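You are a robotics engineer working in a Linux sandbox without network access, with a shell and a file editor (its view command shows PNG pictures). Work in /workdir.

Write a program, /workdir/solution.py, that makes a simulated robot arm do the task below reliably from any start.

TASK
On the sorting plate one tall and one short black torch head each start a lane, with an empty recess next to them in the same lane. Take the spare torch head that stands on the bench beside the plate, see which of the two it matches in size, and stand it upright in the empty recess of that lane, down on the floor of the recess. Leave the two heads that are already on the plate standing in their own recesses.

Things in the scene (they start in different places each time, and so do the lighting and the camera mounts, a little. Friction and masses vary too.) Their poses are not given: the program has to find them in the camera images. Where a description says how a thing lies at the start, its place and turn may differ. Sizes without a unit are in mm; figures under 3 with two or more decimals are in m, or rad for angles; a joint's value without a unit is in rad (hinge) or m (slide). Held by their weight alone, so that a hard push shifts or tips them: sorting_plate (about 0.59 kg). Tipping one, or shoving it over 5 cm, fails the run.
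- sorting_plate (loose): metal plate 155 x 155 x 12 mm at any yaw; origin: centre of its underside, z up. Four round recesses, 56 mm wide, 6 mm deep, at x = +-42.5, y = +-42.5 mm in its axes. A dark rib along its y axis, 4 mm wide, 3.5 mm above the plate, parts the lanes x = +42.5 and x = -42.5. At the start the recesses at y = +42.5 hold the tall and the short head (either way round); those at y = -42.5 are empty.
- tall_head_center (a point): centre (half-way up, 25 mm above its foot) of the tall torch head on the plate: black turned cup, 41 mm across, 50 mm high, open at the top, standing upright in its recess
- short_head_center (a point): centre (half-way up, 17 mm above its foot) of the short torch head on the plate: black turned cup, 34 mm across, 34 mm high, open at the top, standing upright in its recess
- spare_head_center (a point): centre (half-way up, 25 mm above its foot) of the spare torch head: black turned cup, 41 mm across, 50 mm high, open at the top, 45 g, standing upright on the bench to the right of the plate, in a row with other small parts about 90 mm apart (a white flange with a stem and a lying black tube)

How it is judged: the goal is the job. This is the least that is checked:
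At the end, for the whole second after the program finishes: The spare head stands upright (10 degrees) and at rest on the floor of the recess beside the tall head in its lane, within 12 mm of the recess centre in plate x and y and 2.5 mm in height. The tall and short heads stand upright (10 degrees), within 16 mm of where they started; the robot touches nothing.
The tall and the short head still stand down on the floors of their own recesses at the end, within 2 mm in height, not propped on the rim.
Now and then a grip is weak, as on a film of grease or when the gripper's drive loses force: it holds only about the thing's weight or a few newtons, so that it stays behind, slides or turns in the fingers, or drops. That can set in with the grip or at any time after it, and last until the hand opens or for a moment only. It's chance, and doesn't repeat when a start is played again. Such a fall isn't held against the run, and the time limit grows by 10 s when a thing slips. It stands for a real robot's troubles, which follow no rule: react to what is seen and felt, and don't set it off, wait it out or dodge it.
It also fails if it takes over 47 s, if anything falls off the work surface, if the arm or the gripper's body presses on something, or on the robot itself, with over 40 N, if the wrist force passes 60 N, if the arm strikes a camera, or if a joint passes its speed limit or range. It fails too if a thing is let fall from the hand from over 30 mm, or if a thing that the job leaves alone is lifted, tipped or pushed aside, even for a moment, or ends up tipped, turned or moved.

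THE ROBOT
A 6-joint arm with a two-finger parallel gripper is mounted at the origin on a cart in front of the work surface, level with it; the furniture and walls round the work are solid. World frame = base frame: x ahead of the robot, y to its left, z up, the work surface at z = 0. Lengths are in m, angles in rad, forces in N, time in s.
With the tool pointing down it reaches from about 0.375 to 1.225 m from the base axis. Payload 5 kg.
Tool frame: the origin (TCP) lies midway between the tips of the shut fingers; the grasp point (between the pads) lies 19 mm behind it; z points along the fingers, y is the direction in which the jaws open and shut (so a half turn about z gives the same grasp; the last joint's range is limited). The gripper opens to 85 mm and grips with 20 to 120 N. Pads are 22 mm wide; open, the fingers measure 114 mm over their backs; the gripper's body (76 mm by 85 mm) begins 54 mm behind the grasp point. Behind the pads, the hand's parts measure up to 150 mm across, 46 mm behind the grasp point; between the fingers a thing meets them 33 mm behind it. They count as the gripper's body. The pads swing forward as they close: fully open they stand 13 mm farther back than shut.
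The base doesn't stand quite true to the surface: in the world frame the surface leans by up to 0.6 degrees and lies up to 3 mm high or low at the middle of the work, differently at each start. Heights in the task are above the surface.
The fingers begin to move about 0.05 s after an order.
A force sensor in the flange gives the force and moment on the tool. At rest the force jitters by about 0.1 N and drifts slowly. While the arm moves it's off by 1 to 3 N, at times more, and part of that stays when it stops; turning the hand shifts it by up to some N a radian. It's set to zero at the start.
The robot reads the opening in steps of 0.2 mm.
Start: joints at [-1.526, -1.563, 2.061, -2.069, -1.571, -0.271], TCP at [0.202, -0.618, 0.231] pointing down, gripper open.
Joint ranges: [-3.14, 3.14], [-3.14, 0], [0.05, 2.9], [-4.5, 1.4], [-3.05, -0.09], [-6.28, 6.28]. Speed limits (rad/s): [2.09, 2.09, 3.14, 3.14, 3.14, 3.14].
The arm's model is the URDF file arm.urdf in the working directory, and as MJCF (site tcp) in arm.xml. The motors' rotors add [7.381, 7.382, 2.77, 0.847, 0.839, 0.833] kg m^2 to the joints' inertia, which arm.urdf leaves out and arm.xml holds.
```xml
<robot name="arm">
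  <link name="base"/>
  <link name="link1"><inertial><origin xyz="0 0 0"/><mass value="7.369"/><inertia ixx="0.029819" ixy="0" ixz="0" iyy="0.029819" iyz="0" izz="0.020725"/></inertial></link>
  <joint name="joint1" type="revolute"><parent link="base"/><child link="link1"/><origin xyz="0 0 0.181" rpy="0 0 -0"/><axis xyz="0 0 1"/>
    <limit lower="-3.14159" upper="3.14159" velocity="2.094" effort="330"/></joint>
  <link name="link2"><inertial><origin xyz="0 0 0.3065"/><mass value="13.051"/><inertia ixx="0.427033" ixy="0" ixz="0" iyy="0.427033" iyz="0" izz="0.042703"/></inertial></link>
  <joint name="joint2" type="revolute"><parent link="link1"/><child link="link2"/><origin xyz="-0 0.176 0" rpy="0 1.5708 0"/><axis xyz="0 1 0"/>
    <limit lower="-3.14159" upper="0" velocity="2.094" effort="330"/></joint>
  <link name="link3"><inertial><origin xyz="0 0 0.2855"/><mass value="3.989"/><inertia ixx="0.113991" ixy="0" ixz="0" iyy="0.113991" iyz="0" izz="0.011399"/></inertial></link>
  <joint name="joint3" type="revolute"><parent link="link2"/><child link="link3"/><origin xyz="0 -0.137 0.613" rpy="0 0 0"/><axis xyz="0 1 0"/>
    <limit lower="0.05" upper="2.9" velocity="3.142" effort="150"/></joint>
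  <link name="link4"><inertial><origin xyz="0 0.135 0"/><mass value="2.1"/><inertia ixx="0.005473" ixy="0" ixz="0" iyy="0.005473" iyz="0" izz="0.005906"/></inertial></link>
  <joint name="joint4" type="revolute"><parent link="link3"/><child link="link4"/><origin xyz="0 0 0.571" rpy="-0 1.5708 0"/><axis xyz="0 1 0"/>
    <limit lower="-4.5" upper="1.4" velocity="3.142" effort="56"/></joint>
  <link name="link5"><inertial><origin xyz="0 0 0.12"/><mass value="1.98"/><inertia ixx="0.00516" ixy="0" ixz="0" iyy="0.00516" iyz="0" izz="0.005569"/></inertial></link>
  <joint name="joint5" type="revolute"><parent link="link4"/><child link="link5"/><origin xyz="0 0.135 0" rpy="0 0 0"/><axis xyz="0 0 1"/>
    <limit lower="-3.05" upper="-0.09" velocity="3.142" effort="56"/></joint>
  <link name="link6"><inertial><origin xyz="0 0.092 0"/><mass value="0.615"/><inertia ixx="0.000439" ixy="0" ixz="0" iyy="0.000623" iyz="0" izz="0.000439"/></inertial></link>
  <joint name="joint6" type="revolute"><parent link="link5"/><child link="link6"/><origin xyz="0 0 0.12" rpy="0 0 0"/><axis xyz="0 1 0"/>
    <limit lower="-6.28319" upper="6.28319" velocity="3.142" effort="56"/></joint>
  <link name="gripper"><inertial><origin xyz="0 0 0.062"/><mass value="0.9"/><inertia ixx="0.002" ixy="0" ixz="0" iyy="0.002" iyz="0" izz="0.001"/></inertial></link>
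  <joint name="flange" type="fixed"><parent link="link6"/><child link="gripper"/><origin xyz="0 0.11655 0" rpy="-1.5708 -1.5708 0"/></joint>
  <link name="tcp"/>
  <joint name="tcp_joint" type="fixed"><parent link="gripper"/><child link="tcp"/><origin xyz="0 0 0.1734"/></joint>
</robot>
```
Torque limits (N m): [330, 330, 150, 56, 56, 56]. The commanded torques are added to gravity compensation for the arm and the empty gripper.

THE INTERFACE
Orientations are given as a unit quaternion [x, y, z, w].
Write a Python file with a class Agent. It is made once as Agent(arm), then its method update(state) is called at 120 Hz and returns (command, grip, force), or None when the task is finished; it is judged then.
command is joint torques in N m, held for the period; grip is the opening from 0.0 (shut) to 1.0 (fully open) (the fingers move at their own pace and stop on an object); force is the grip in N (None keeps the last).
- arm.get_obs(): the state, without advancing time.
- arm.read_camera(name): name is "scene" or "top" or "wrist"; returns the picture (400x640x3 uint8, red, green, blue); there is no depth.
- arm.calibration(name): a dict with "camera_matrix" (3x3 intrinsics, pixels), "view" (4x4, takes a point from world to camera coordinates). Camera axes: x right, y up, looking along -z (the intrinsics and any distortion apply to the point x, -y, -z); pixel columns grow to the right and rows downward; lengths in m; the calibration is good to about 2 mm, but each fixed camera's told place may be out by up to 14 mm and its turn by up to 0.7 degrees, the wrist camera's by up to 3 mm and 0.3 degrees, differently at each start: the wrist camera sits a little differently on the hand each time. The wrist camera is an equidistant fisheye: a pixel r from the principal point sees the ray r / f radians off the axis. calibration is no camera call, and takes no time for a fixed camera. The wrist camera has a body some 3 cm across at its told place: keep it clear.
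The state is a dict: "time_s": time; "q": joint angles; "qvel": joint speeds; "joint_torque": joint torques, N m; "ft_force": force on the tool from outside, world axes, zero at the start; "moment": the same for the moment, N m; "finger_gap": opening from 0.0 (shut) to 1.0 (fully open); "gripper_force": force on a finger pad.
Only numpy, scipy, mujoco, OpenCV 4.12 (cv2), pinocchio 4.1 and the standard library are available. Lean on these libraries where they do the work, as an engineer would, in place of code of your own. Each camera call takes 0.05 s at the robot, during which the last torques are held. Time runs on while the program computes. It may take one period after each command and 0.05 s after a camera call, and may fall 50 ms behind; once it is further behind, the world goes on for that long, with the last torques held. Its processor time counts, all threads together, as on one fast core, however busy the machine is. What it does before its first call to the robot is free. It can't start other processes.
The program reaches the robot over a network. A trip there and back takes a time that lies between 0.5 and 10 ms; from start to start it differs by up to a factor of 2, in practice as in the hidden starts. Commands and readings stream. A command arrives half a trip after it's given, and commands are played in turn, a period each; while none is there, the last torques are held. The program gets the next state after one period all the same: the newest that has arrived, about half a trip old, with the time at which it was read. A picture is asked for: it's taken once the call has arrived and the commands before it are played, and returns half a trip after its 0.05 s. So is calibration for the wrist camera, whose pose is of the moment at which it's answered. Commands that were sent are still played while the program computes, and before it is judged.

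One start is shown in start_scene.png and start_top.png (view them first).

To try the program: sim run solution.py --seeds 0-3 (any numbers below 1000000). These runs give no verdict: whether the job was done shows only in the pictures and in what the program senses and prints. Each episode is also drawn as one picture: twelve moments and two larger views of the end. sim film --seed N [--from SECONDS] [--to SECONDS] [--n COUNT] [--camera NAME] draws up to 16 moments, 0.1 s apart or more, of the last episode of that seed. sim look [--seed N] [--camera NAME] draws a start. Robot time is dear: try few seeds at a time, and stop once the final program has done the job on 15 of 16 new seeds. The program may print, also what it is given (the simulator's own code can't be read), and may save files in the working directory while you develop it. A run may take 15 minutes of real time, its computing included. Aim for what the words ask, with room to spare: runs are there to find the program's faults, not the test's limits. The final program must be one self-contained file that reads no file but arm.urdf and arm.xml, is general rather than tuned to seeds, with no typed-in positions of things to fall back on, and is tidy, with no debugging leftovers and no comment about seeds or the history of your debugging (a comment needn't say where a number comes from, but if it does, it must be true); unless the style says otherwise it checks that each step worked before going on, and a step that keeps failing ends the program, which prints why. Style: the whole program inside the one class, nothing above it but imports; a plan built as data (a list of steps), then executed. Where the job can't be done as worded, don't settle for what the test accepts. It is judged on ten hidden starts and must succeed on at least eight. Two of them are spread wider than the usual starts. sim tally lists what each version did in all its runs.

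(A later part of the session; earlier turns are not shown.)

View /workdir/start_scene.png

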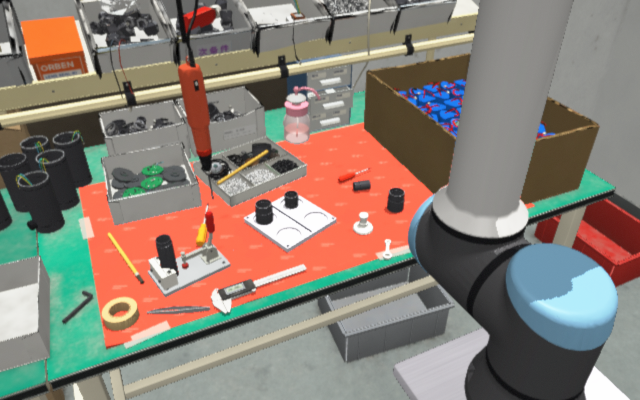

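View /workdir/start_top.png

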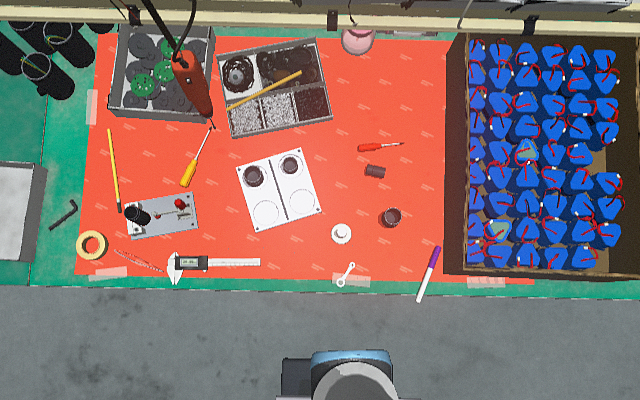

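```bash
cd /workdir; cat > solution.py <<'E'
from collections import Counter
from itertools import product
from types import SimpleNamespace

import cv2
import mujoco
import numpy as np
from scipy import ndimage
from scipy.interpolate import CubicSpline
from scipy.optimize import least_squares
from scipy.spatial.transform import Rotation


class Agent:
    """Stands the spare torch head in the empty recess of the lane whose head it matches.

    Every step of the plan is a generator that yields joint torques and raises StepFailed
    when its check fails. Things are located by fitting their outlines to edges in the
    pictures. Poses are 4x4 matrices; a head's frame is at its centre, z towards the open end.
    """

    class StepFailed(Exception):
        """A step did not achieve its aim; the message says why."""

    # The parts (m); head sizes are (diameter, height).
    TALL = np.array([0.041, 0.050])
    SHORT = np.array([0.034, 0.034])
    PLATE_HALF = 0.0775
    PLATE_TOP = 0.012
    RIB_TOP = 0.0155
    RECESS_OFFSET = 0.0425
    RECESS_RADIUS = 0.028
    RECESS_FLOOR = 0.006

    # The map of the bench, and the heights assumed for the clutter seen on it (m).
    MAP_LOW = np.array([0.25, -0.50])
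    MAP_HIGH = np.array([1.05, 0.70])
    CELL = 0.003
    SMALL_CLUTTER = 0.04
    BULKY_CLUTTER = 0.20

    # Heights of the fingertips (survey, hover) and of the carried head's foot (m).
    SURVEY_HEIGHT = 0.31
    HOVER_HEIGHT = 0.11
    LOW_CARRY = 0.026
    HIGH_CARRY = 0.075

    # The hand.
    FULL_GAP = 0.085
    FINGER_PLAY = 0.024
    TIPS_ABOVE_FOOT = 0.015
    GRIP_FORCE = 45.0
    TOUCH_FORCE = 4.0
    BUMP_FORCE = 18.0
    SLIP_PIXELS = 6.0

    # The arm; gains are per unit of inertia.
    PERIOD = 1 / 120
    KP, KD, KI = 400.0, 32.0, 1500.0
    JOINT_SPEED = np.array([1.2, 1.2, 1.6, 1.6, 1.6, 2.2])
    TRAVEL_SPEED, APPROACH_SPEED, CARRY_SPEED, TOUCH_SPEED = 0.55, 0.15, 0.11, 0.012

    MAX_FAILURES = 4

    def __init__(self, arm):
        cv2.setNumThreads(1)
        self.arm = arm
        self.model = mujoco.MjModel.from_xml_path("arm.xml")
        self.model.opt.gravity[:] = 0
        self.model.opt.disableflags |= mujoco.mjtDisableBit.mjDSBL_CONSTRAINT
        self.data = mujoco.MjData(self.model)
        axes = [np.arange(lo, hi, self.CELL) for lo, hi in zip(self.MAP_LOW, self.MAP_HIGH)]
        self.grid = np.stack(np.meshgrid(*axes, indexing="ij"), -1)

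        self.state = arm.get_obs()
        self.q_ref = np.array(self.state["q"])
        self.integral = np.zeros(6)
        self.force_bias = np.zeros(3)
        self.gap = self.FULL_GAP
        self.cameras = {name: self.load_camera(name) for name in ("top", "wrist")}

        self.plate = None       # x, y, yaw
        self.lane_heads = None  # the two heads on the plate
        self.lane = None        # sign of plate x in the matching lane
        self.spare = None       # pose of the spare head
        self.size = self.TALL   # its size, a first guess until it is matched
        self.clutter = None     # what else the top camera saw on the bench
        self.views = []         # wrist pictures taken since the scene last changed
        self.transfer = None    # grasp and route
        self.marks = None       # how the held head looked when it was gripped

        # After a failure the step's remedy is run and the plan goes on at `resume`.
        plan = [
            dict(name="survey", run=self.survey, resume="survey"),
            dict(name="measure plate", run=self.measure_plate, resume="measure plate"),
            dict(name="locate spare", run=self.locate_spare, resume="measure plate"),
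            dict(name="match lane", run=self.match_lane, resume="measure plate"),
            dict(name="plan transfer", run=self.plan_transfer, resume="review"),
            dict(name="grasp", run=self.grasp, resume="release"),
            dict(name="carry", run=self.carry, remedy=self.set_down, resume="release"),
            dict(name="seat", run=self.seat, remedy=self.set_down, resume="release"),
            dict(name="release", run=self.release, resume="release"),
            dict(name="review", run=self.review, resume="review"),
            dict(name="locate spare again", run=self.locate_spare, resume="review"),
            dict(name="check result", run=self.check_result, resume="plan transfer"),
        ]
        self.torques = self.execute(plan)

    def update(self, state):
        self.state = state
        self.force_bias += (state["ft_force"] - self.force_bias) * self.PERIOD
        torque = next(self.torques, None)
        return None if torque is None else (torque, self.gap / self.FULL_GAP, self.GRIP_FORCE)

    def execute(self, plan):
        names = [step["name"] for step in plan]
        failures = Counter()
        index = 0
        while index < len(plan):
            step = plan[index]
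            try:
                yield from step["run"]()
                index += 1
            except self.StepFailed as reason:
                failures[index] += 1
                print(f"{self.now():.1f} s: step '{step['name']}' failed: {reason}")
                if "remedy" in step:
                    yield from step["remedy"]()
                if failures[index] >= self.MAX_FAILURES:
                    print(f"Giving up: step '{step['name']}' keeps failing: {reason}")
                    return
                index = names.index(step["resume"])
        print("Done: the spare head stands in the recess of the matching lane.")

    def require(self, condition, reason):
        if not condition:
            raise self.StepFailed(reason)

    # ------------------------------------------------------------------ steps

    def survey(self):
        """Find the plate, the spare head and the clutter roughly, with the top camera."""
        view = yield from self.look("top")
        self.plate = self.find_plate(view)
        beside = [xy for xy in self.find_heads(view)
                  if xy[1] < self.plate[1] and self.plate_distance(xy) > 0.01]
        self.require(beside, "no head seen to the right of the plate")
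        self.spare = self.pose([*beside[0], self.size[1] / 2])
        self.clutter = self.map_clutter(view)

    def measure_plate(self):
        """Two views half a turn apart give the plate's pose and the wrist camera's offset."""
        self.views = []
        yield from self.rise(self.SURVEY_HEIGHT - 0.03)
        for yaw in (0.0, np.pi):
            yield from self.move(self.survey_pose(yaw), self.TRAVEL_SPEED)
            self.views.append((yield from self.look("wrist")))
        self.fit_plate(calibrate=True)
        self.clutter.shift = self.plate[:2] - self.clutter.plate_seen
        self.lane_heads = [self.fit_lane_head(lane) for lane in (-1, 1)]
        self.spare = self.find_spare(self.views[-1])

    def locate_spare(self):
        """Look at the spare head from close by and fit its pose."""
        over = [self.pointing_down([*self.spare[:2, 3], self.TIPS_ABOVE_FOOT], yaw)
                for yaw in self.angles(24)]
        hand, _ = self.roomiest(over, self.q_ref)
        yield from self.move(self.at_height(hand, self.HOVER_HEIGHT), self.TRAVEL_SPEED, (0, 0.7))
        self.views.append((yield from self.look("wrist")))
        self.spare = self.fit_spare()

    def match_lane(self):
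        """Choose the lane whose head has the size of the spare."""
        yield from self.pause()
        spare = self.fit_size(self.spare[:2, 3], 0.0)
        match, other = sorted(self.lane_heads, key=lambda head: abs(head.size[0] - spare.size[0]))
        print("Diameters: spare {:.1f} mm, matching head {:.1f} mm, other head {:.1f} mm".format(
            *(1000 * head.size[0] for head in (spare, match, other))))
        self.require(abs(other.size[0] - spare.size[0]) - abs(match.size[0] - spare.size[0]) > 0.002,
                     "the spare does not clearly match one of the two heads")
        self.lane = match.lane
        self.size = self.TALL if match.size[0] > other.size[0] else self.SHORT

    def plan_transfer(self):
        """Choose the grasp, the turn of the hand at the recess, and the route between."""
        yield from self.pause()
        pick, q_pick = self.roomiest(self.grasps(), self.q_ref)
        hold = np.linalg.inv(self.spare) @ pick
        seated = [*self.recess(self.lane, -1), self.RECESS_FLOOR + self.size[1] / 2]
        place, _ = self.roomiest([self.pose(seated, [0, 0, yaw]) @ hold for yaw in self.angles(24)], q_pick)
        route, height = self.find_route(self.spare[:2, 3], np.array(seated[:2]))
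        self.transfer = SimpleNamespace(pick=pick, place=place, hold=hold, route=route, height=height)

    def grasp(self):
        pick = self.transfer.pick
        self.gap = self.size[0] + self.FINGER_PLAY
        yield from self.move(self.at_height(pick, self.HOVER_HEIGHT - 0.025), self.TRAVEL_SPEED)
        yield from self.move(pick, self.APPROACH_SPEED)
        yield from self.move_fingers(0.0)
        self.require(self.holding(), "the fingers did not close on the head")
        self.marks = self.held_marks((yield from self.look("wrist")))

    def carry(self):
        """Lift the head and take it over the recess, upright, watching it in the fingers."""
        transfer = self.transfer
        height = transfer.height + self.size[1] / 2
        lifted = self.at_height(self.spare, height)
        yield from self.move(lifted @ transfer.hold, self.CARRY_SPEED, watch=True)
        seated = transfer.place @ np.linalg.inv(transfer.hold)
        shares = np.linspace(0, 1, len(transfer.route))
        path = [self.turned(lifted, seated, share, [*xy, height]) @ transfer.hold
                for share, xy in zip(shares, transfer.route)]
        yield from self.follow(path, self.CARRY_SPEED, watch=True)

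    def seat(self):
        """Lower the head into the recess until it is felt to stand."""
        place = self.transfer.place
        yield from self.move(self.at_height(place, place[2, 3] + 0.011), self.CARRY_SPEED, watch=True)
        touched = yield from self.touch_down(place[2, 3] - 0.007)
        self.require(touched, "the floor of the recess was not felt")

    def set_down(self):
        """If the head is still in the fingers, lower it to rest, clear of the plate's edge."""
        yield from self.wait(0.1)
        if not self.holding():
            return
        hand = self.hand_pose(self.q_ref)
        centre = (hand @ np.linalg.inv(self.transfer.hold))[:3, 3]
        outside, room = self.plate_distance(centre[:2]), self.size[0] / 2 + 0.005
        on_plate = outside < -0.006
        try:
            if not on_plate and outside < room:
                outward = (self.plate_distance(centre[:2] + 1e-4 * np.eye(2)) - outside) / 1e-4
                hand[:2, 3] += outward * (room - outside)
                yield from self.move(hand, self.CARRY_SPEED / 2)
            drop = centre[2] - self.size[1] / 2 - on_plate * self.RECESS_FLOOR
            yield from self.touch_down(hand[2, 3] - drop - 0.003, 2 * self.TOUCH_SPEED)
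        except self.StepFailed as reason:
            print(f"Setting the head down stopped early: {reason}")

    def release(self):
        """Let go and back off; fingers that have shut on nothing open only once clear."""
        if self.finger_gap() > self.size[0] / 2:
            yield from self.move_fingers(self.size[0] + self.FINGER_PLAY)
            self.require(not self.holding(), "the fingers did not open")
        yield from self.rise(self.HOVER_HEIGHT)
        self.gap = self.FULL_GAP

    def review(self):
        """See from above where the plate and the spare head are now."""
        yaw = 0.0 if self.hand_pose(self.q_ref)[0, 0] > 0 else np.pi
        yield from self.move(self.survey_pose(yaw), self.TRAVEL_SPEED, (0.3, 1))
        self.views = [(yield from self.look("wrist"))]
        self.fit_plate(calibrate=False)
        self.lane_heads = [self.fit_lane_head(lane) for lane in (-1, 1)]
        self.spare = self.find_spare(self.views[0])

    def check_result(self):
        """A head that is upright with its whole foot inside the recess stands on the floor."""
        yield from self.wait(0.1)
        foot = self.spare[:3, 3] - self.spare[:3, 2] * self.size[1] / 2
        offset = np.linalg.norm(foot[:2] - self.recess(self.lane, -1))
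        tilt = np.degrees(np.arccos(min(self.spare[2, 2], 1.0)))
        finding = f"the spare head is {1000 * offset:.1f} mm from the recess centre, tilted {tilt:.0f} degrees"
        self.require(offset < self.RECESS_RADIUS - self.size[0] / 2 + 0.001 and tilt < 5, finding)
        print(f"Checked: {finding}")

    # ------------------------------------------------------------------ geometry

    @staticmethod
    def angles(count):
        return np.linspace(0, 2 * np.pi, count, endpoint=False)

    @classmethod
    def circle(cls, count):
        return np.stack([np.cos(cls.angles(count)), np.sin(cls.angles(count))], -1)

    @staticmethod
    def pose(position, rotvec=(0, 0, 0)):
        pose = np.eye(4)
        pose[:3, :3] = cv2.Rodrigues(np.array(rotvec, float))[0]
        pose[:3, 3] = position
        return pose

    @staticmethod
    def transform(pose, points):
        return points @ pose[:3, :3].T + pose[:3, 3]

    @staticmethod
    def at_height(pose, z):
        pose = pose.copy()
        pose[2, 3] = z
        return pose

    def pointing_down(self, position, yaw):
        return self.pose(position, [0, 0, yaw]) @ np.diag([1.0, -1.0, -1.0, 1.0])

    def turned(self, start, end, share, position):
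        """The pose at `position` that has made `share` of the turn from start to end."""
        turn = Rotation.from_matrix(end[:3, :3] @ start[:3, :3].T).as_rotvec()
        pose = self.pose(position, share * turn)
        pose[:3, :3] = pose[:3, :3] @ start[:3, :3]
        return pose

    def plate_pose(self, plate):
        return self.pose([*plate[:2], 0], [0, 0, plate[2]])

    def recess(self, lane, row):
        local = np.array([lane, row, 0]) * self.RECESS_OFFSET
        return self.transform(self.plate_pose(self.plate), local)[:2]

    def plate_distance(self, xy):
        """How far points lie outside the plate's edge (negative inside)."""
        local = (xy - self.plate[:2]) @ self.plate_pose(self.plate)[:2, :2]
        return np.abs(local).max(-1) - self.PLATE_HALF

    def survey_pose(self, yaw):
        """Above the plate's right side, where the wrist camera sees the spare as well."""
        return self.pointing_down([self.plate[0], self.plate[1] - 0.10, self.SURVEY_HEIGHT], yaw)

    def head_rings(self, pose, size):
        """Points round the foot and round the slightly narrower mouth of a head."""
        rings = np.zeros((2, 32, 3))
        rings[..., :2] = self.circle(32) * size[0] / 2
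        rings[1] *= 0.95
        rings[0, :, 2], rings[1, :, 2] = -size[1] / 2, size[1] / 2
        return self.transform(pose, rings)

    # ------------------------------------------------------------------ cameras

    def load_camera(self, name):
        """Intrinsics and mount (z forward, y down), in the tool frame for the wrist camera."""
        told = self.arm.calibration(name)
        mount = np.linalg.inv(told["view"]) @ np.diag([1.0, -1.0, -1.0, 1.0])
        if name == "wrist":
            mount = np.linalg.inv(self.hand_pose(self.state["q"])) @ mount
        return SimpleNamespace(matrix=np.array(told["camera_matrix"]), mount=mount, on_wrist=name == "wrist")

    def take_picture(self, name):
        camera = self.cameras[name]
        carrier = self.hand_pose(self.state["q"]) if camera.on_wrist else np.eye(4)
        image = self.arm.read_camera(name).astype(np.float32)
        self.state = self.arm.get_obs()
        return SimpleNamespace(camera=camera, carrier=carrier, image=image)

    def look(self, name):
        yield from self.wait(0.1)
        yield from self.pause()
        return self.take_picture(name)

    def project(self, view, points):
        """Pixels (column, row) of world points."""
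        pose, matrix = view.carrier @ view.camera.mount, view.camera.matrix
        local = (points - pose[:3, 3]) @ pose[:3, :3]
        across, depth = local[..., :2], local[..., 2:]
        if view.camera.on_wrist:
            radius = np.linalg.norm(across, axis=-1, keepdims=True) + 1e-12
            across = across * np.arctan2(radius, depth) / radius
        else:
            across = across / depth
        return across * matrix.diagonal()[:2] + matrix[:2, 2]

    @staticmethod
    def sample(image, pixels):
        return cv2.remap(image, pixels.astype(np.float32), None, cv2.INTER_LINEAR,
                         borderMode=cv2.BORDER_REPLICATE)

    def bench_map(self, view, z):
        """The picture redrawn on the map's grid, true for things at height z."""
        return self.sample(view.image, self.project(view, np.insert(self.grid, 2, z, axis=-1)))

    def disc(self, radius, size=None):
        cells = round((size or radius) / self.CELL)
        return (np.hypot(*np.mgrid[-cells:cells + 1, -cells:cells + 1]) * self.CELL <= radius).astype(np.uint8)

    @staticmethod
    def redness(image):
        """High on the mat, lit or shaded, and about zero on anything white, grey or black."""
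        return (image[..., 0] - image[..., 1]) / (image[..., 0] + 60)

    @staticmethod
    def lightness(image):
        """Log of the red channel, in which both mat and plate are much lighter than a head."""
        return np.log(image[..., 0] + 20)

    @staticmethod
    def thin_lines(image):
        """Brings out thin bright lines such as the bare rim of a head."""
        return cv2.morphologyEx(image[..., 2], cv2.MORPH_TOPHAT, np.ones((7, 7), np.uint8))

    # ------------------------------------------------------------------ rough detection

    def find_plate(self, view):
        """Match a white square with two dark heads on it, at every yaw."""
        blue = self.bench_map(view, self.PLATE_TOP)[..., 2].copy()
        cells = round((self.PLATE_HALF * np.sqrt(2) + 0.005) / self.CELL)
        offsets = np.moveaxis(np.mgrid[-cells:cells + 1, -cells:cells + 1], 0, -1) * self.CELL
        matches = []
        for yaw in self.angles(60):
            local = offsets @ self.pose(0, [0, 0, yaw])[:2, :2]
            to_head = np.hypot(np.abs(local[..., 0]) - self.RECESS_OFFSET, local[..., 1] - self.RECESS_OFFSET)
            template = (np.abs(local).max(-1) < self.PLATE_HALF) & (to_head > self.TALL[0] / 2)
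            scores = cv2.matchTemplate(blue, template.astype(np.float32), cv2.TM_CCOEFF_NORMED)
            _, score, _, (column, row) = cv2.minMaxLoc(scores)
            matches.append((score, *self.grid[row + cells, column + cells], yaw))
        score, *plate = max(matches)
        self.require(score > 0.55, "the plate is not in sight")
        return np.array(plate)

    def find_heads(self, view):
        """Places of dark blobs as wide as the spare, on the mat or the plate, the best first."""
        bench = self.bench_map(view, self.size[1] / 2)
        mat = self.redness(bench) > 0.25
        core = self.disc(0.45 * self.size[0])
        ring = self.disc(0.046) - self.disc(0.038, 0.046)

        def share(mask, kernel):
            return cv2.filter2D(mask.astype(np.float32), -1, kernel / kernel.sum())

        score = np.zeros(mat.shape)
        for level in (70, 100, 130, 160):
            dark = ((bench[..., 0] < level) & ~mat).astype(np.uint8)
            dark = cv2.morphologyEx(dark, cv2.MORPH_CLOSE, np.ones((2, 2), np.uint8))
            score = np.maximum(score, share(dark, core) ** 3 - 0.5 * share(dark, ring))
        score *= share(mat | (self.plate_distance(self.grid) < 0.005), ring) > 0.55
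        peaks = (score == ndimage.maximum_filter(score, 15)) & (score > 0.6)
        return self.grid[peaks][np.argsort(-score[peaks])]

    def find_spare(self, view):
        """Rough pose of the head that is nearest to the spare's last known place."""
        found = [xy for xy in self.find_heads(view)
                 if all(np.linalg.norm(xy - head.xy) > 0.028 for head in self.lane_heads)]
        self.require(found, "the spare head is not in sight")
        return self.pose([*found[0], self.size[1] / 2])

    def map_clutter(self, view):
        """Maps of the distance to small and to bulky things, plate and spare left out."""
        redness = self.redness(self.bench_map(view, self.PLATE_TOP))
        mat = cv2.morphologyEx((redness > 0.25).astype(np.uint8), cv2.MORPH_OPEN, self.disc(0.02))
        things = (np.abs(redness) < 0.22) | (redness < -0.9)
        things &= self.grid[..., 0] > self.grid[mat > 0, 0].min() + 0.015
        things &= self.plate_distance(self.grid) > 0.010
        things &= np.linalg.norm(self.grid - self.spare[:2, 3], axis=-1) > 0.032
        things = cv2.morphologyEx(things.astype(np.uint8), cv2.MORPH_OPEN, self.disc(0.003))
        bulky = cv2.morphologyEx(things, cv2.MORPH_CLOSE, self.disc(0.008))
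        bulky = cv2.morphologyEx(bulky, cv2.MORPH_OPEN, self.disc(0.03))
        bulky = cv2.dilate(bulky, self.disc(0.02)) & things
        small, bulky = (ndimage.distance_transform_edt(mask == 0) * self.CELL for mask in (things, bulky))
        return SimpleNamespace(small=small, bulky=bulky, plate_seen=self.plate[:2], shift=np.zeros(2))

    # ------------------------------------------------------------------ outline fitting

    def outline(self, view, points):
        """Centre, outward side normals and side distances of a convex body in the picture."""
        pixels = self.project(view, points.reshape(-1, 3))
        centre = pixels.mean(0)
        corners = pixels[cv2.convexHull(pixels.astype(np.float32), returnPoints=False)[:, 0]] - centre
        normals = (np.roll(corners, -1, 0) - corners)[:, ::-1] * [1, -1]
        normals /= np.linalg.norm(normals, axis=1, keepdims=True)
        return centre, normals, (normals * corners).sum(1)

    def edges_near(self, outline, feature, reach):
        """Points of steepest outward rise of `feature` near an outline, and their steepness."""
        centre, normals, distances = outline
        rays = self.circle(64)
        lengths = distances / np.maximum(rays @ normals.T, 1e-9)
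        points, outward = centre + rays * lengths.min(1)[:, None], normals[lengths.argmin(1)]
        lines = points[:, None] + outward[:, None] * np.arange(-reach, reach + 0.1, 0.25)[:, None]
        slopes = 4 * ndimage.gaussian_filter1d(self.sample(feature, lines), 2.5, order=1, mode="nearest")
        return lines[np.arange(len(lines)), slopes.argmax(1)], slopes.max(1)

    def fit_outline(self, body, guess, spread, feature):
        """Fit body(parameters, view) to the current views; `spread` is the guess's uncertainty.

        Returns the parameters and the share of the outline that lies on an edge.
        """
        features = [feature(view.image) for view in self.views]
        guess, spread = np.array(guess, float), np.array(spread)

        def misfit(scaled):
            gaps = []
            for view, (points, _) in zip(self.views, edges):
                centre, normals, distances = self.outline(view, body(guess + scaled * spread, view))
                gaps.append(((points - centre) @ normals.T - distances).max(1))
            return np.concatenate([*gaps, scaled])

        scaled = np.zeros(len(guess))
        for reach in (10, 5, 3):
            edges = [self.edges_near(self.outline(view, body(guess + scaled * spread, view)), image, reach)
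                     for view, image in zip(self.views, features)]
            fit = least_squares(misfit, scaled, loss="cauchy", f_scale=reach / 4, max_nfev=10, ftol=1e-3)
            scaled = fit.x
        sharp = np.concatenate([steepness for _, steepness in edges]) > 0.06
        return guess + scaled * spread, np.mean(sharp & (np.abs(fit.fun[:len(sharp)]) < 1.2))

    def fit_plate(self, calibrate):
        """Refine the plate's pose and, if asked, the wrist camera's place on the hand."""
        sides = (-self.PLATE_HALF, self.PLATE_HALF)
        corners = np.array(list(product(sides, sides, (0, self.PLATE_TOP))))

        def body(values, view):
            return self.transform(self.plate_pose(values), corners) - view.carrier[:3, :3] @ values[3:]

        spread = [0.02, 0.02, 0.2] + [0.008 if calibrate else 0.0] * 3
        values, quality = self.fit_outline(body, [*self.plate, 0, 0, 0], spread, self.redness)
        self.require(quality > 0.6, "the plate's outline does not fit the picture")
        self.plate = values[:3]
        self.cameras["wrist"].mount[:3, 3] += values[3:]

    def fit_size(self, xy, floor):
        """Place and size of an upright head whose foot is at the height `floor`."""
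        def size(values):
            return self.SHORT + values[2] * (self.TALL - self.SHORT)

        def body(values, _):
            return self.head_rings(self.pose([*values[:2], floor + size(values)[1] / 2]), size(values))

        values, quality = self.fit_outline(body, [*xy, 0.5], [0.01, 0.01, 1.0], self.lightness)
        self.require(quality > 0.6, "a head does not stand upright where it should")
        return SimpleNamespace(xy=values[:2], size=size(values))

    def fit_lane_head(self, lane):
        head = self.fit_size(self.recess(lane, 1), self.RECESS_FLOOR)
        overhang = np.linalg.norm(head.xy - self.recess(lane, 1)) + head.size[0] / 2 - self.RECESS_RADIUS
        self.require(overhang < 0.003, "a head on the plate is out of its recess")
        head.lane = lane
        return head

    def fit_spare(self):
        """Pose of the spare head: upright, leaning on an edge or, after a drop, on its side."""
        xy = self.spare[:2, 3]
        at_plate = self.plate_distance(xy) < self.size[0] / 2

        def fit(height, turn, freedom):
            def pose(values):
                return self.pose(values[:3], turn) @ self.pose(0, [*values[3:], 0])

            guess = [*xy, height + at_plate * self.RECESS_FLOOR, 0, 0]
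            spread = [0.015, 0.015, 0.005 if at_plate else 0.002, freedom, freedom]
            values, quality = self.fit_outline(lambda values, _: self.head_rings(pose(values), self.size),
                                               guess, spread, self.lightness)
            return SimpleNamespace(pose=pose(values), quality=quality)

        best = fit(self.size[1] / 2, [0, 0, 0], 0.3)
        if best.pose[2, 2] > np.cos(np.radians(5)) or not at_plate:
            best = fit(self.size[1] / 2, [0, 0, 0], 0.0)
        if best.quality < 0.8:
            lying = [fit(self.size[0] / 2, [*axis * np.pi / 2, 0], 0.4) for axis in self.circle(8)[:4]]
            best = max([best, *lying], key=lambda result: result.quality)
        self.require(best.quality > 0.55, "the spare head's outline does not fit the pictures")
        if best.pose[2, 2] > 0.7:
            return best.pose
        return max(best.pose, best.pose @ self.pose(0, [np.pi, 0, 0]), key=self.rim_brightness)

    def rim_brightness(self, pose):
        """How well the bright rim shows where a head in this pose has its open end."""
        total = 0.0
        for view in self.views:
            lines = cv2.dilate(self.thin_lines(view.image), np.ones((3, 3), np.uint8))
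            total += self.sample(lines, self.project(view, self.head_rings(pose, self.size)[1:])).mean()
        return total

    def held_marks(self, view):
        """Rows by which the held head's leading outline and its rim lie off their expected places."""
        rings = self.head_rings(view.carrier @ np.linalg.inv(self.transfer.hold), self.size)
        between_pads = np.abs((rings - view.carrier[:3, 3]) @ view.carrier[:3, 1]) < 0.35 * self.size[0]
        foot, rim = (self.project(view, ring[keep]) for ring, keep in zip(rings, between_pads))
        leading = min(foot, rim, key=lambda pixels: pixels[:, 1].min())
        leading = leading[leading[:, 1] < leading[:, 1].mean()]
        rows = np.arange(-14.0, 14.1, 0.5)
        shifts = np.outer(rows, [0, 1])[:, None]
        edge = np.gradient(self.lightness(self.sample(view.image, leading + shifts)).mean(1))
        line = self.sample(self.thin_lines(view.image), rim + shifts).clip(0, 40).mean(1)
        return SimpleNamespace(edge=rows[edge.argmin()], rim=rows[line.argmax()], rim_strength=line.max())

    def slipped(self, view):
        marks = self.held_marks(view)
        moved = max(abs(marks.edge - self.marks.edge), abs(marks.rim - self.marks.rim))
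        return moved > self.SLIP_PIXELS or marks.rim_strength < 0.3 * self.marks.rim_strength

    # ------------------------------------------------------------------ grasps and routes

    def obstacles(self, xy):
        """For each kind of obstacle, its distance from the points across the bench, and its height."""
        cells = np.moveaxis((xy - self.clutter.shift - self.MAP_LOW) / self.CELL, -1, 0)
        small, bulky = (ndimage.map_coordinates(distance, cells, order=1, mode="nearest")
                        for distance in (self.clutter.small, self.clutter.bulky))
        heads = np.min([np.linalg.norm(xy - head.xy, axis=-1) - head.size[0] / 2 for head in self.lane_heads], 0)
        return {"small": (small, self.SMALL_CLUTTER),
                "bulky": (bulky, self.BULKY_CLUTTER),
                "heads": (heads.clip(0), self.RECESS_FLOOR + self.TALL[1]),
                "plate": (self.plate_distance(xy).clip(0), self.PLATE_TOP)}

    def crowding(self, q):
        """Penalty for how near the hand and wrist, taken as spheres, come to obstacles."""
        finger = (self.size[0] + self.FINGER_PLAY) / 2 + 0.005
        spheres = np.array(
            [[0, side * y, z, radius] for side in (-1, 1) for y, z, radius in
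             ((finger, -0.018, 0.012), (finger + 0.005, -0.04, 0.016), (0.053, -0.068, 0.022), (0.045, -0.095, 0.022))]
            + [[0, 0, -0.11, 0.045], [0, 0, -0.16, 0.045], [0, 0, -0.22, 0.05], [0, 0, -0.29, 0.07],
               [*self.cameras["wrist"].mount[:3, 3], 0.035]])
        centres = np.vstack([self.transform(self.hand_pose(q), spheres[:, :3]),
                             self.data.body("link4").xpos, self.data.body("link5").xpos])
        radii = np.append(spheres[:, 3], [0.08, 0.08])
        gaps = np.array([np.hypot(distance, (centres[:, 2] - height).clip(0)) - radii
                         for distance, height in self.obstacles(centres[:, :2]).values()])
        return np.sum((1 - gaps / 0.025).clip(0) ** 2)

    def roomiest(self, poses, q_from):
        """The reachable hand pose with most room round it and least turning, and its joints."""
        options = [(pose, q) for pose in poses if (q := self.solve_joints(pose, q_from)) is not None]
        self.require(options, "the place is out of reach")
        return min(options, key=lambda option: self.crowding(option[1]) + 0.1 * np.abs(option[1] - q_from).max())

    def grasps(self):
        """Hand poses that hold the spare: along its axis or, if it lies, slanting over its mouth."""
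        depth = self.pose([0, 0, self.size[1] / 2 - self.TIPS_ABOVE_FOOT])
        axis = self.spare[:3, 2]
        if axis[2] > 0.7:
            return [self.spare @ self.pointing_down(0, yaw) @ depth for yaw in self.angles(24)]
        slant = self.pointing_down(self.spare[:3, 3], np.arctan2(axis[1], axis[0])) @ self.pose(0, [0, -np.pi / 4, 0])
        return [slant @ self.pose(0, [0, 0, yaw]) @ depth for yaw in self.angles(2)]

    def find_route(self, start, goal):
        """A curve round the other parts, to carry the head low; failing that, a line over them."""
        t = np.linspace(0, 1, 40)[:, None]
        bends = np.array(list(product(np.linspace(-0.18, 0.18, 7), repeat=4))).reshape(-1, 2, 1, 2)
        line = start + t * (goal - start)
        routes = line + 3 * t * (1 - t) * ((1 - t) * bends[:, 0] + t * bends[:, 1])
        near, radius = self.obstacles(routes), self.size[0] / 2
        rooms = np.array([near["small"][0] - radius - 0.004, near["heads"][0] - radius - 0.018,
                          near["bulky"][0] - 0.095])
        wanted = np.minimum(0.015, rooms[..., [0, -1]].min(-1, keepdims=True))
        shortfall = (wanted - rooms).max((0, 2))
        length = np.linalg.norm(np.diff(routes, axis=1), axis=-1).sum(1)
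        best = np.argmin(length + 30 * shortfall + 0.1 * np.abs(bends).sum((1, 2, 3)))
        if shortfall[best] > 0.006 or self.spare[2, 2] < 0.9:
            return line, self.HIGH_CARRY
        return routes[best], self.LOW_CARRY + radius * np.linalg.norm(self.spare[:2, 2])

    # ------------------------------------------------------------------ arm and gripper

    def now(self):
        return self.state["time_s"]

    def finger_gap(self):
        return self.state["finger_gap"] * self.FULL_GAP

    def holding(self):
        return abs(self.finger_gap() - self.size[0]) < 0.007

    def hand_pose(self, q):
        self.data.qpos[:] = q
        mujoco.mj_kinematics(self.model, self.data)
        pose = np.eye(4)
        pose[:3, :3] = self.data.site("tcp").xmat.reshape(3, 3)
        pose[:3, 3] = self.data.site("tcp").xpos
        return pose

    def solve_joints(self, pose, q):
        """Joint angles near q that put the hand at the pose, or None if there are none in range."""
        jacobian = np.zeros((6, 6))
        low, high = self.model.jnt_range.T
        for _ in range(40):
            hand = self.hand_pose(q)
            error = np.append(pose[:3, 3] - hand[:3, 3],
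                              Rotation.from_matrix(pose[:3, :3] @ hand[:3, :3].T).as_rotvec())
            if np.abs(error).max() < 1e-6:
                return q if np.all((q > low + 0.05) & (q < high - 0.05)) else None
            mujoco.mj_comPos(self.model, self.data)
            mujoco.mj_jacSite(self.model, self.data, jacobian[:3], jacobian[3:], self.model.site("tcp").id)
            step = np.linalg.solve(jacobian, error)
            q = q + step / max(1.0, np.abs(step).max() / 0.6)
        return None

    def servo(self, q, velocity=0.0, acceleration=0.0, feedback=True):
        """Computed-torque control; without feedback the torque is fit to be held for a while."""
        if feedback:
            error = q - self.state["q"]
            self.integral = np.clip(self.integral + self.KI * self.PERIOD * error, -1.0, 1.0)
            acceleration = acceleration + self.KP * error + self.KD * (velocity - self.state["qvel"]) + self.integral
        self.data.qpos[:], self.data.qvel[:], self.data.qacc[:] = self.state["q"], velocity, acceleration
        mujoco.mj_inverse(self.model, self.data)
        return self.data.qfrc_inverse.copy()

    def wait(self, duration):
        end = self.now() + duration
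        while self.now() < end:
            yield self.servo(self.q_ref)

    def pause(self):
        """Leave the resting arm on gravity compensation, ahead of a picture or a long computation."""
        yield from self.settle()
        yield self.servo(self.q_ref, feedback=False)

    def settle(self):
        """A few periods of holding still, which also bring the state up to date after computing."""
        for _ in range(4):
            yield self.servo(self.q_ref)

    def move_fingers(self, gap):
        """Order an opening and wait until the fingers have stopped."""
        self.gap = gap
        yield from self.wait(0.25)
        for _ in range(12):
            before = self.finger_gap()
            yield from self.wait(0.08)
            if abs(self.finger_gap() - before) < 0.0003:
                return

    def rise(self, z):
        hand = self.hand_pose(self.q_ref)
        if hand[2, 3] < z:
            yield from self.move(self.at_height(hand, z), 1.5 * self.APPROACH_SPEED)

    def touch_down(self, lowest, speed=TOUCH_SPEED):
        """Lower the hand until something bears on it; returns whether that happened."""
        yield from self.wait(0.1)
        self.force_bias = np.array(self.state["ft_force"])
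        return (yield from self.move(self.at_height(self.hand_pose(self.q_ref), lowest), speed, touch=True))

    def move(self, goal, speed, turning=(0, 1), **guards):
        """Go straight to a pose, turning the hand over the given part of the way."""
        start = self.hand_pose(self.q_ref)
        way = np.linspace(0, 1, 21)
        turn = np.interp(way, turning, (0, 1))
        if turning != (0, 1):
            turn = np.sin(turn * np.pi / 2) ** 2
        path = [self.turned(start, goal, share, start[:3, 3] + along * (goal[:3, 3] - start[:3, 3]))
                for along, share in zip(way, turn)]
        return (yield from self.follow(path, speed, **guards))

    def joint_path(self, path, speed):
        """Spline of the joint angles along hand poses, over the time they take at full pace."""
        joints = [self.q_ref]
        for pose in path[1:]:
            joints.append(self.solve_joints(pose, joints[-1]))
            self.require(joints[-1] is not None, "the path leaves the arm's reach")
        travel = np.linalg.norm(np.diff(np.array(path)[:, :3, 3], axis=0), axis=1) / speed
        turning = (np.abs(np.diff(joints, axis=0)) / self.JOINT_SPEED).max(1)
        times = (travel ** 4 + turning ** 4) ** 0.25 + 1e-4
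        times = np.maximum(times, ndimage.gaussian_filter1d(times, 2.5, mode="nearest"))
        return CubicSpline(np.append(0, np.cumsum(times)), joints)

    def follow(self, path, speed, watch=False, touch=False):
        """Move the hand along poses, braking if it bumps into something.

        With `watch` the held head is checked for slips on the way. With `touch` the move ends
        at the first light contact from below, and the result says whether there was one.
        """
        spline = self.joint_path(path, speed)
        end = spline.x[-1]
        ramp = 0.1 if touch else 0.35
        along, pace, trouble, touched = 0.0, 0.0, None, False
        yield from self.settle()
        clock = last_picture = self.now()
        while True:
            force = self.state["ft_force"] - self.force_bias
            touched = touched or (touch and force[2] > self.TOUCH_FORCE)
            if not touched and np.linalg.norm(force) > self.BUMP_FORCE:
                trouble = "the hand bumped into something"
            if watch and not self.holding():
                trouble = "the head has left the fingers"

            if trouble or touched:
                change = -3 / ramp
            elif end - along <= pace * (pace * ramp / 2 + self.PERIOD):
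                change = -min(pace ** 2 / (2 * (end - along)), 3 / ramp)
            else:
                change = min(1 / ramp, (1 - pace) / 0.08)
            picture_due = watch and not trouble and self.now() > last_picture + 0.05
            yield self.servo(spline(along), spline(along, 1) * pace,
                             spline(along, 2) * pace ** 2 + spline(along, 1) * change, feedback=not picture_due)
            if picture_due:
                if self.slipped(self.take_picture("wrist")):
                    trouble = "the head slipped in the fingers"
                last_picture = self.now()

            elapsed, clock = self.now() - clock, self.now()
            new_pace = np.clip(pace + change * elapsed, 0, 1)
            along, pace = min(along + (pace + new_pace) / 2 * elapsed, end), new_pace
            if along >= end or (change < 0 and pace == 0):
                break
        self.q_ref = np.array(self.state["q"]) if touched else spline(along)
        self.require(not trouble, trouble)
        return touched
E
cat > dev/off.py <<'E'
import sys,pickle,time,numpy as np,cv2
sys.path.insert(0,'.')
from solution import Agent
from types import SimpleNamespace as NS
np.set_printoptions(precision=4,suppress=True,linewidth=200)
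d=pickle.load(open('p0.pkl','rb'));L,P=pickle.load(open('p1.pkl','rb'))
class Arm:
    def get_obs(s):return d['obs']
    def calibration(s,n):return d[n][1]
    def read_camera(s,n):return s.img
arm=Arm();a=Agent(arm);ims=[]
for i in list(range(12,0,-1)):
    arm.img=cv2.imread(f'pics/look_{i}.png')[...,::-1];t=time.process_time()
    v=a.take_picture('top');a.plate=a.find_plate(v);H=a.find_heads(v)
    b=[xy for xy in H if xy[1]<a.plate[1] and a.plate_distance(xy)>.01];a.spare=a.pose([*b[0],.025]);a.clutter=a.map_clutter(v)
    print(i-1,a.plate,b,len(H),time.process_time()-t)
    m=a.bench_map(v,.012)[...,::-1].astype(np.uint8).copy();m[a.clutter.small==0]=m[a.clutter.small==0]//2+np.uint8([0,120,0]);m[a.clutter.bulky==0]=(200,0,0)
    for xy in b[:1]:cv2.circle(m,tuple(((xy-a.MAP_LOW)/a.CELL).astype(int)[::-1].tolist()),3,(0,255,255),-1)
    ims.append(m[::-1,::-1])
cv2.imwrite('m.png',np.vstack([np.hstack(ims[i:i+4]) for i in range(0,12,4)]))
V=[NS(camera=a.cameras['wrist'],carrier=a.hand_pose(p[2]['q']),image=p[0].astype(np.float32)) for p in P]
fo=a.fit_outline
def f(*x):
    t=time.process_time();r=fo(*x);print('   fit',r,'%.3f'%(time.process_time()-t));return r
a.fit_outline=f
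a.views=V[:2];a.fit_plate(True);a.clutter.shift=a.plate[:2]-a.clutter.plate_seen
a.lane_heads=[a.fit_lane_head(l) for l in(-1,1)];print(a.lane_heads,[a.recess(l,1) for l in(-1,1)])
a.spare=a.find_spare(V[1]);print(a.spare[:3,3]);a.views=V[:2]+[V[4]];a.spare=a.fit_spare();print(a.fit_size(a.spare[:2,3],0))
for k in (2,3,4,5):a.views=[V[k]];a.fit_spare()
a.lane=-1;a.q_ref=P[4][2]['q'];t=time.process_time();list(a.plan_transfer());print(time.process_time()-t,a.transfer.pick,a.transfer.place,a.transfer.route[::4],a.transfer.height)
a.transfer.hold=np.linalg.inv(a.pose([*V[6].carrier[:2,3],.025]))@V[6].carrier
for k in (6,7,8,9):print(a.held_marks(V[k]))
a.views=[V[11]];a.fit_plate(False);a.spare=a.find_spare(V[11]);a.views.append(V[10]);print(a.fit_spare(),a.recess(1,-1))
E
python3 dev/off.py
```

View /workdir/m.png

```text
11 [0.577 0.094 3.351] [array([ 0.568, -0.146]), array([ 0.565, -0.143]), array([ 0.571, -0.146]), array([ 0.568, -0.143]), array([0.778, 0.082])] 10 0.30384879200000015
10 [0.61   0.16   4.0841] [array([ 0.583, -0.113]), array([ 0.478, -0.179])] 6 0.28196418600000017
9 [0.556  0.082  1.7802] [array([ 0.547, -0.14 ]), array([ 0.544, -0.137]), array([ 0.55 , -0.143]), array([ 0.547, -0.137]), array([0.796, 0.07 ])] 10 0.2719223209999999
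8 [0.631 0.142 1.885] [array([0.511, 0.034]), array([0.514, 0.034]), array([0.787, 0.1  ])] 8 0.34368404700000044
7 [0.592  0.097  4.6077] [array([ 0.658, -0.107]), array([ 0.655, -0.101]), array([ 0.655, -0.104]), array([ 0.652, -0.101]), array([ 0.661, -0.11 ]), array([ 0.661, -0.107]), array([ 0.658, -0.104]), array([ 0.481, -0.185])] 15 0.33511555100000034
6 [0.595  0.115  5.4454] [array([0.808, 0.088]), array([ 0.472, -0.191]), array([ 0.631, -0.05 ])] 10 0.38454538000000005
5 [0.565  0.238  4.9218] [array([ 0.559, -0.074]), array([ 0.469, -0.2  ]), array([0.79 , 0.091])] 7 0.3319706680000003
4 [0.583  0.151  3.6652] [array([ 0.559, -0.026]), array([ 0.562, -0.029]), array([ 0.562, -0.026]), array([ 0.565, -0.029]), array([0.775, 0.1  ])] 9 0.383719127
3 [0.607  0.16   0.5236] [array([ 0.703, -0.131]), array([ 0.7  , -0.125]), array([ 0.7  , -0.128]), array([ 0.697, -0.125]), array([ 0.703, -0.128]), array([ 0.478, -0.209]), array([0.802, 0.088])] 13 0.37566861699999965
2 [0.595  0.19   3.7699] [array([0.586, 0.037]), array([0.589, 0.034]), array([0.802, 0.097]), array([0.811, 0.091]), array([0.805, 0.094])] 11 0.34493259
1 [0.58   0.241  2.8274] [array([ 0.532, -0.023]), array([ 0.532, -0.02 ]), array([ 0.535, -0.023]), array([0.82 , 0.103])] 10 0.3202742110000001
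0 [0.589  0.202  3.2463] [array([ 0.493, -0.107]), array([ 0.493, -0.104]), array([ 0.493, -0.101]), array([ 0.496, -0.107]), array([ 0.496, -0.104]), array([0.79 , 0.073])] 10 0.3326095370000006
   fit (array([0.581 , 0.2031, 3.2478, 0.0015, 0.0006, 0.0118]), np.float64(1.0)) 0.053
   fit (array([0.6273, 0.1629, 0.6527]), np.float64(0.9140625)) 0.042
   fit (array([ 0.5427,  0.1542, -0.2345]), np.float64(0.921875)) 0.042
[namespace(xy=array([0.6273, 0.1629]), size=array([0.0386, 0.0444]), lane=-1), namespace(xy=array([0.5427, 0.1542]), size=array([0.0324, 0.0302]), lane=1)] [array([0.6278, 0.1654]), array([0.5433, 0.1563])]
[ 0.49  -0.107  0.025]
   fit (array([ 0.4855, -0.1067,  0.0154, -0.0503,  0.0543]), np.float64(0.8020833333333334)) 0.085
   fit (array([ 0.4858, -0.1066,  0.0145,  0.    ,  0.    ]), np.float64(0.7291666666666666)) 0.072
   fit (array([ 0.4873, -0.1041,  0.02  , -0.5393, -0.1868]), np.float64(0.4114583333333333)) 0.077
   fit (array([ 0.485 , -0.1163, -0.0058,  0.2162, -0.6848]), np.float64(0.3958333333333333)) 0.143
   fit (array([ 0.4938, -0.1048,  0.0293, -0.0785,  0.2489]), np.float64(0.328125)) 0.141
   fit (array([ 0.4811, -0.1096,  0.0058, -0.3003,  0.1793]), np.float64(0.4739583333333333)) 0.156
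   fit (array([ 0.4871, -0.1049,  0.6731]), np.float64(0.71875)) 0.043
namespace(xy=array([ 0.4871, -0.1049]), size=array([0.0387, 0.0448]))
   fit (array([ 0.4854, -0.1105, -0.0004, -0.0087,  0.0058]), np.float64(0.9375)) 0.036
   fit (array([ 0.4854, -0.1109, -0.002 ,  0.    ,  0.    ]), np.float64(0.921875)) 0.031
   fit (array([ 0.4857, -0.1141, -0.0036,  0.0887, -0.0078]), np.float64(0.765625)) 0.059
   fit (array([ 0.4861, -0.11  ,  0.0066,  0.    ,  0.    ]), np.float64(0.75)) 0.037
   fit (array([ 0.4856, -0.1059,  0.0185, -0.2409, -0.025 ]), np.float64(0.3125)) 0.050
   fit (array([ 0.4861, -0.1092,  0.0204, -0.036 , -0.1792]), np.float64(0.234375)) 0.049
   fit (array([ 0.4893, -0.1049,  0.0218, -0.2464,  0.2383]), np.float64(0.125)) 0.066
   fit (array([ 0.4843, -0.1104,  0.0205, -0.5074,  0.1538]), np.float64(0.25)) 0.067
   fit (array([ 0.4855, -0.107 ,  0.0155, -0.0417,  0.0555]), np.float64(0.875)) 0.048
   fit (array([ 0.4828, -0.1088,  0.0078,  0.    ,  0.    ]), np.float64(0.734375)) 0.047
   fit (array([ 0.4853, -0.1022,  0.02  , -0.1792, -0.2949]), np.float64(0.203125)) 0.059
   fit (array([ 0.4758, -0.1054,  0.0142, -0.2199, -0.0907]), np.float64(0.375)) 0.055
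   fit (array([ 0.4822, -0.108 ,  0.0204, -0.2516,  0.4835]), np.float64(0.21875)) 0.060
   fit (array([ 0.4805, -0.1113,  0.0094, -0.2339,  0.4605]), np.float64(0.421875)) 0.046
   fit (array([ 0.4856, -0.1072,  0.0245,  0.0783, -0.092 ]), np.float64(0.546875)) 0.042
   fit (array([ 0.4866, -0.1064,  0.025 ,  0.    ,  0.    ]), np.float64(0.390625)) 0.028
   fit (array([ 0.4827, -0.1078,  0.0205, -0.2309, -0.054 ]), np.float64(0.09375)) 0.058
   fit (array([ 0.4907, -0.1066,  0.0285, -0.0045, -0.0336]), np.float64(0.1875)) 0.041
   fit (array([ 0.4915, -0.1056,  0.0215, -0.1414,  0.3128]), np.float64(0.171875)) 0.051
   fit (array([ 0.4823, -0.1096,  0.0166,  0.3362, -0.3223]), np.float64(0.484375)) 0.048
Traceback (most recent call last):
  File "/workdir/dev/off.py", line 29, in <module>
    for k in (2,3,4,5):a.views=[V[k]];a.fit_spare()
                                      ~~~~~~~~~~~^^
  File "/workdir/solution.py", line 550, in fit_spare
    self.require(best.quality > 0.55, "the spare head's outline does not fit the pictures")
    ~~~~~~~~~~~~^^^^^^^^^^^^^^^^^^^^^^^^^^^^^^^^^^^^^^^^^^^^^^^^^^^^^^^^^^^^^^^^^^^^^^^^^^^
  File "/workdir/solution.py", line 137, in require
    raise self.StepFailed(reason)
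solution.Agent.StepFailed: the spare head's outline does not fit the pictures
```

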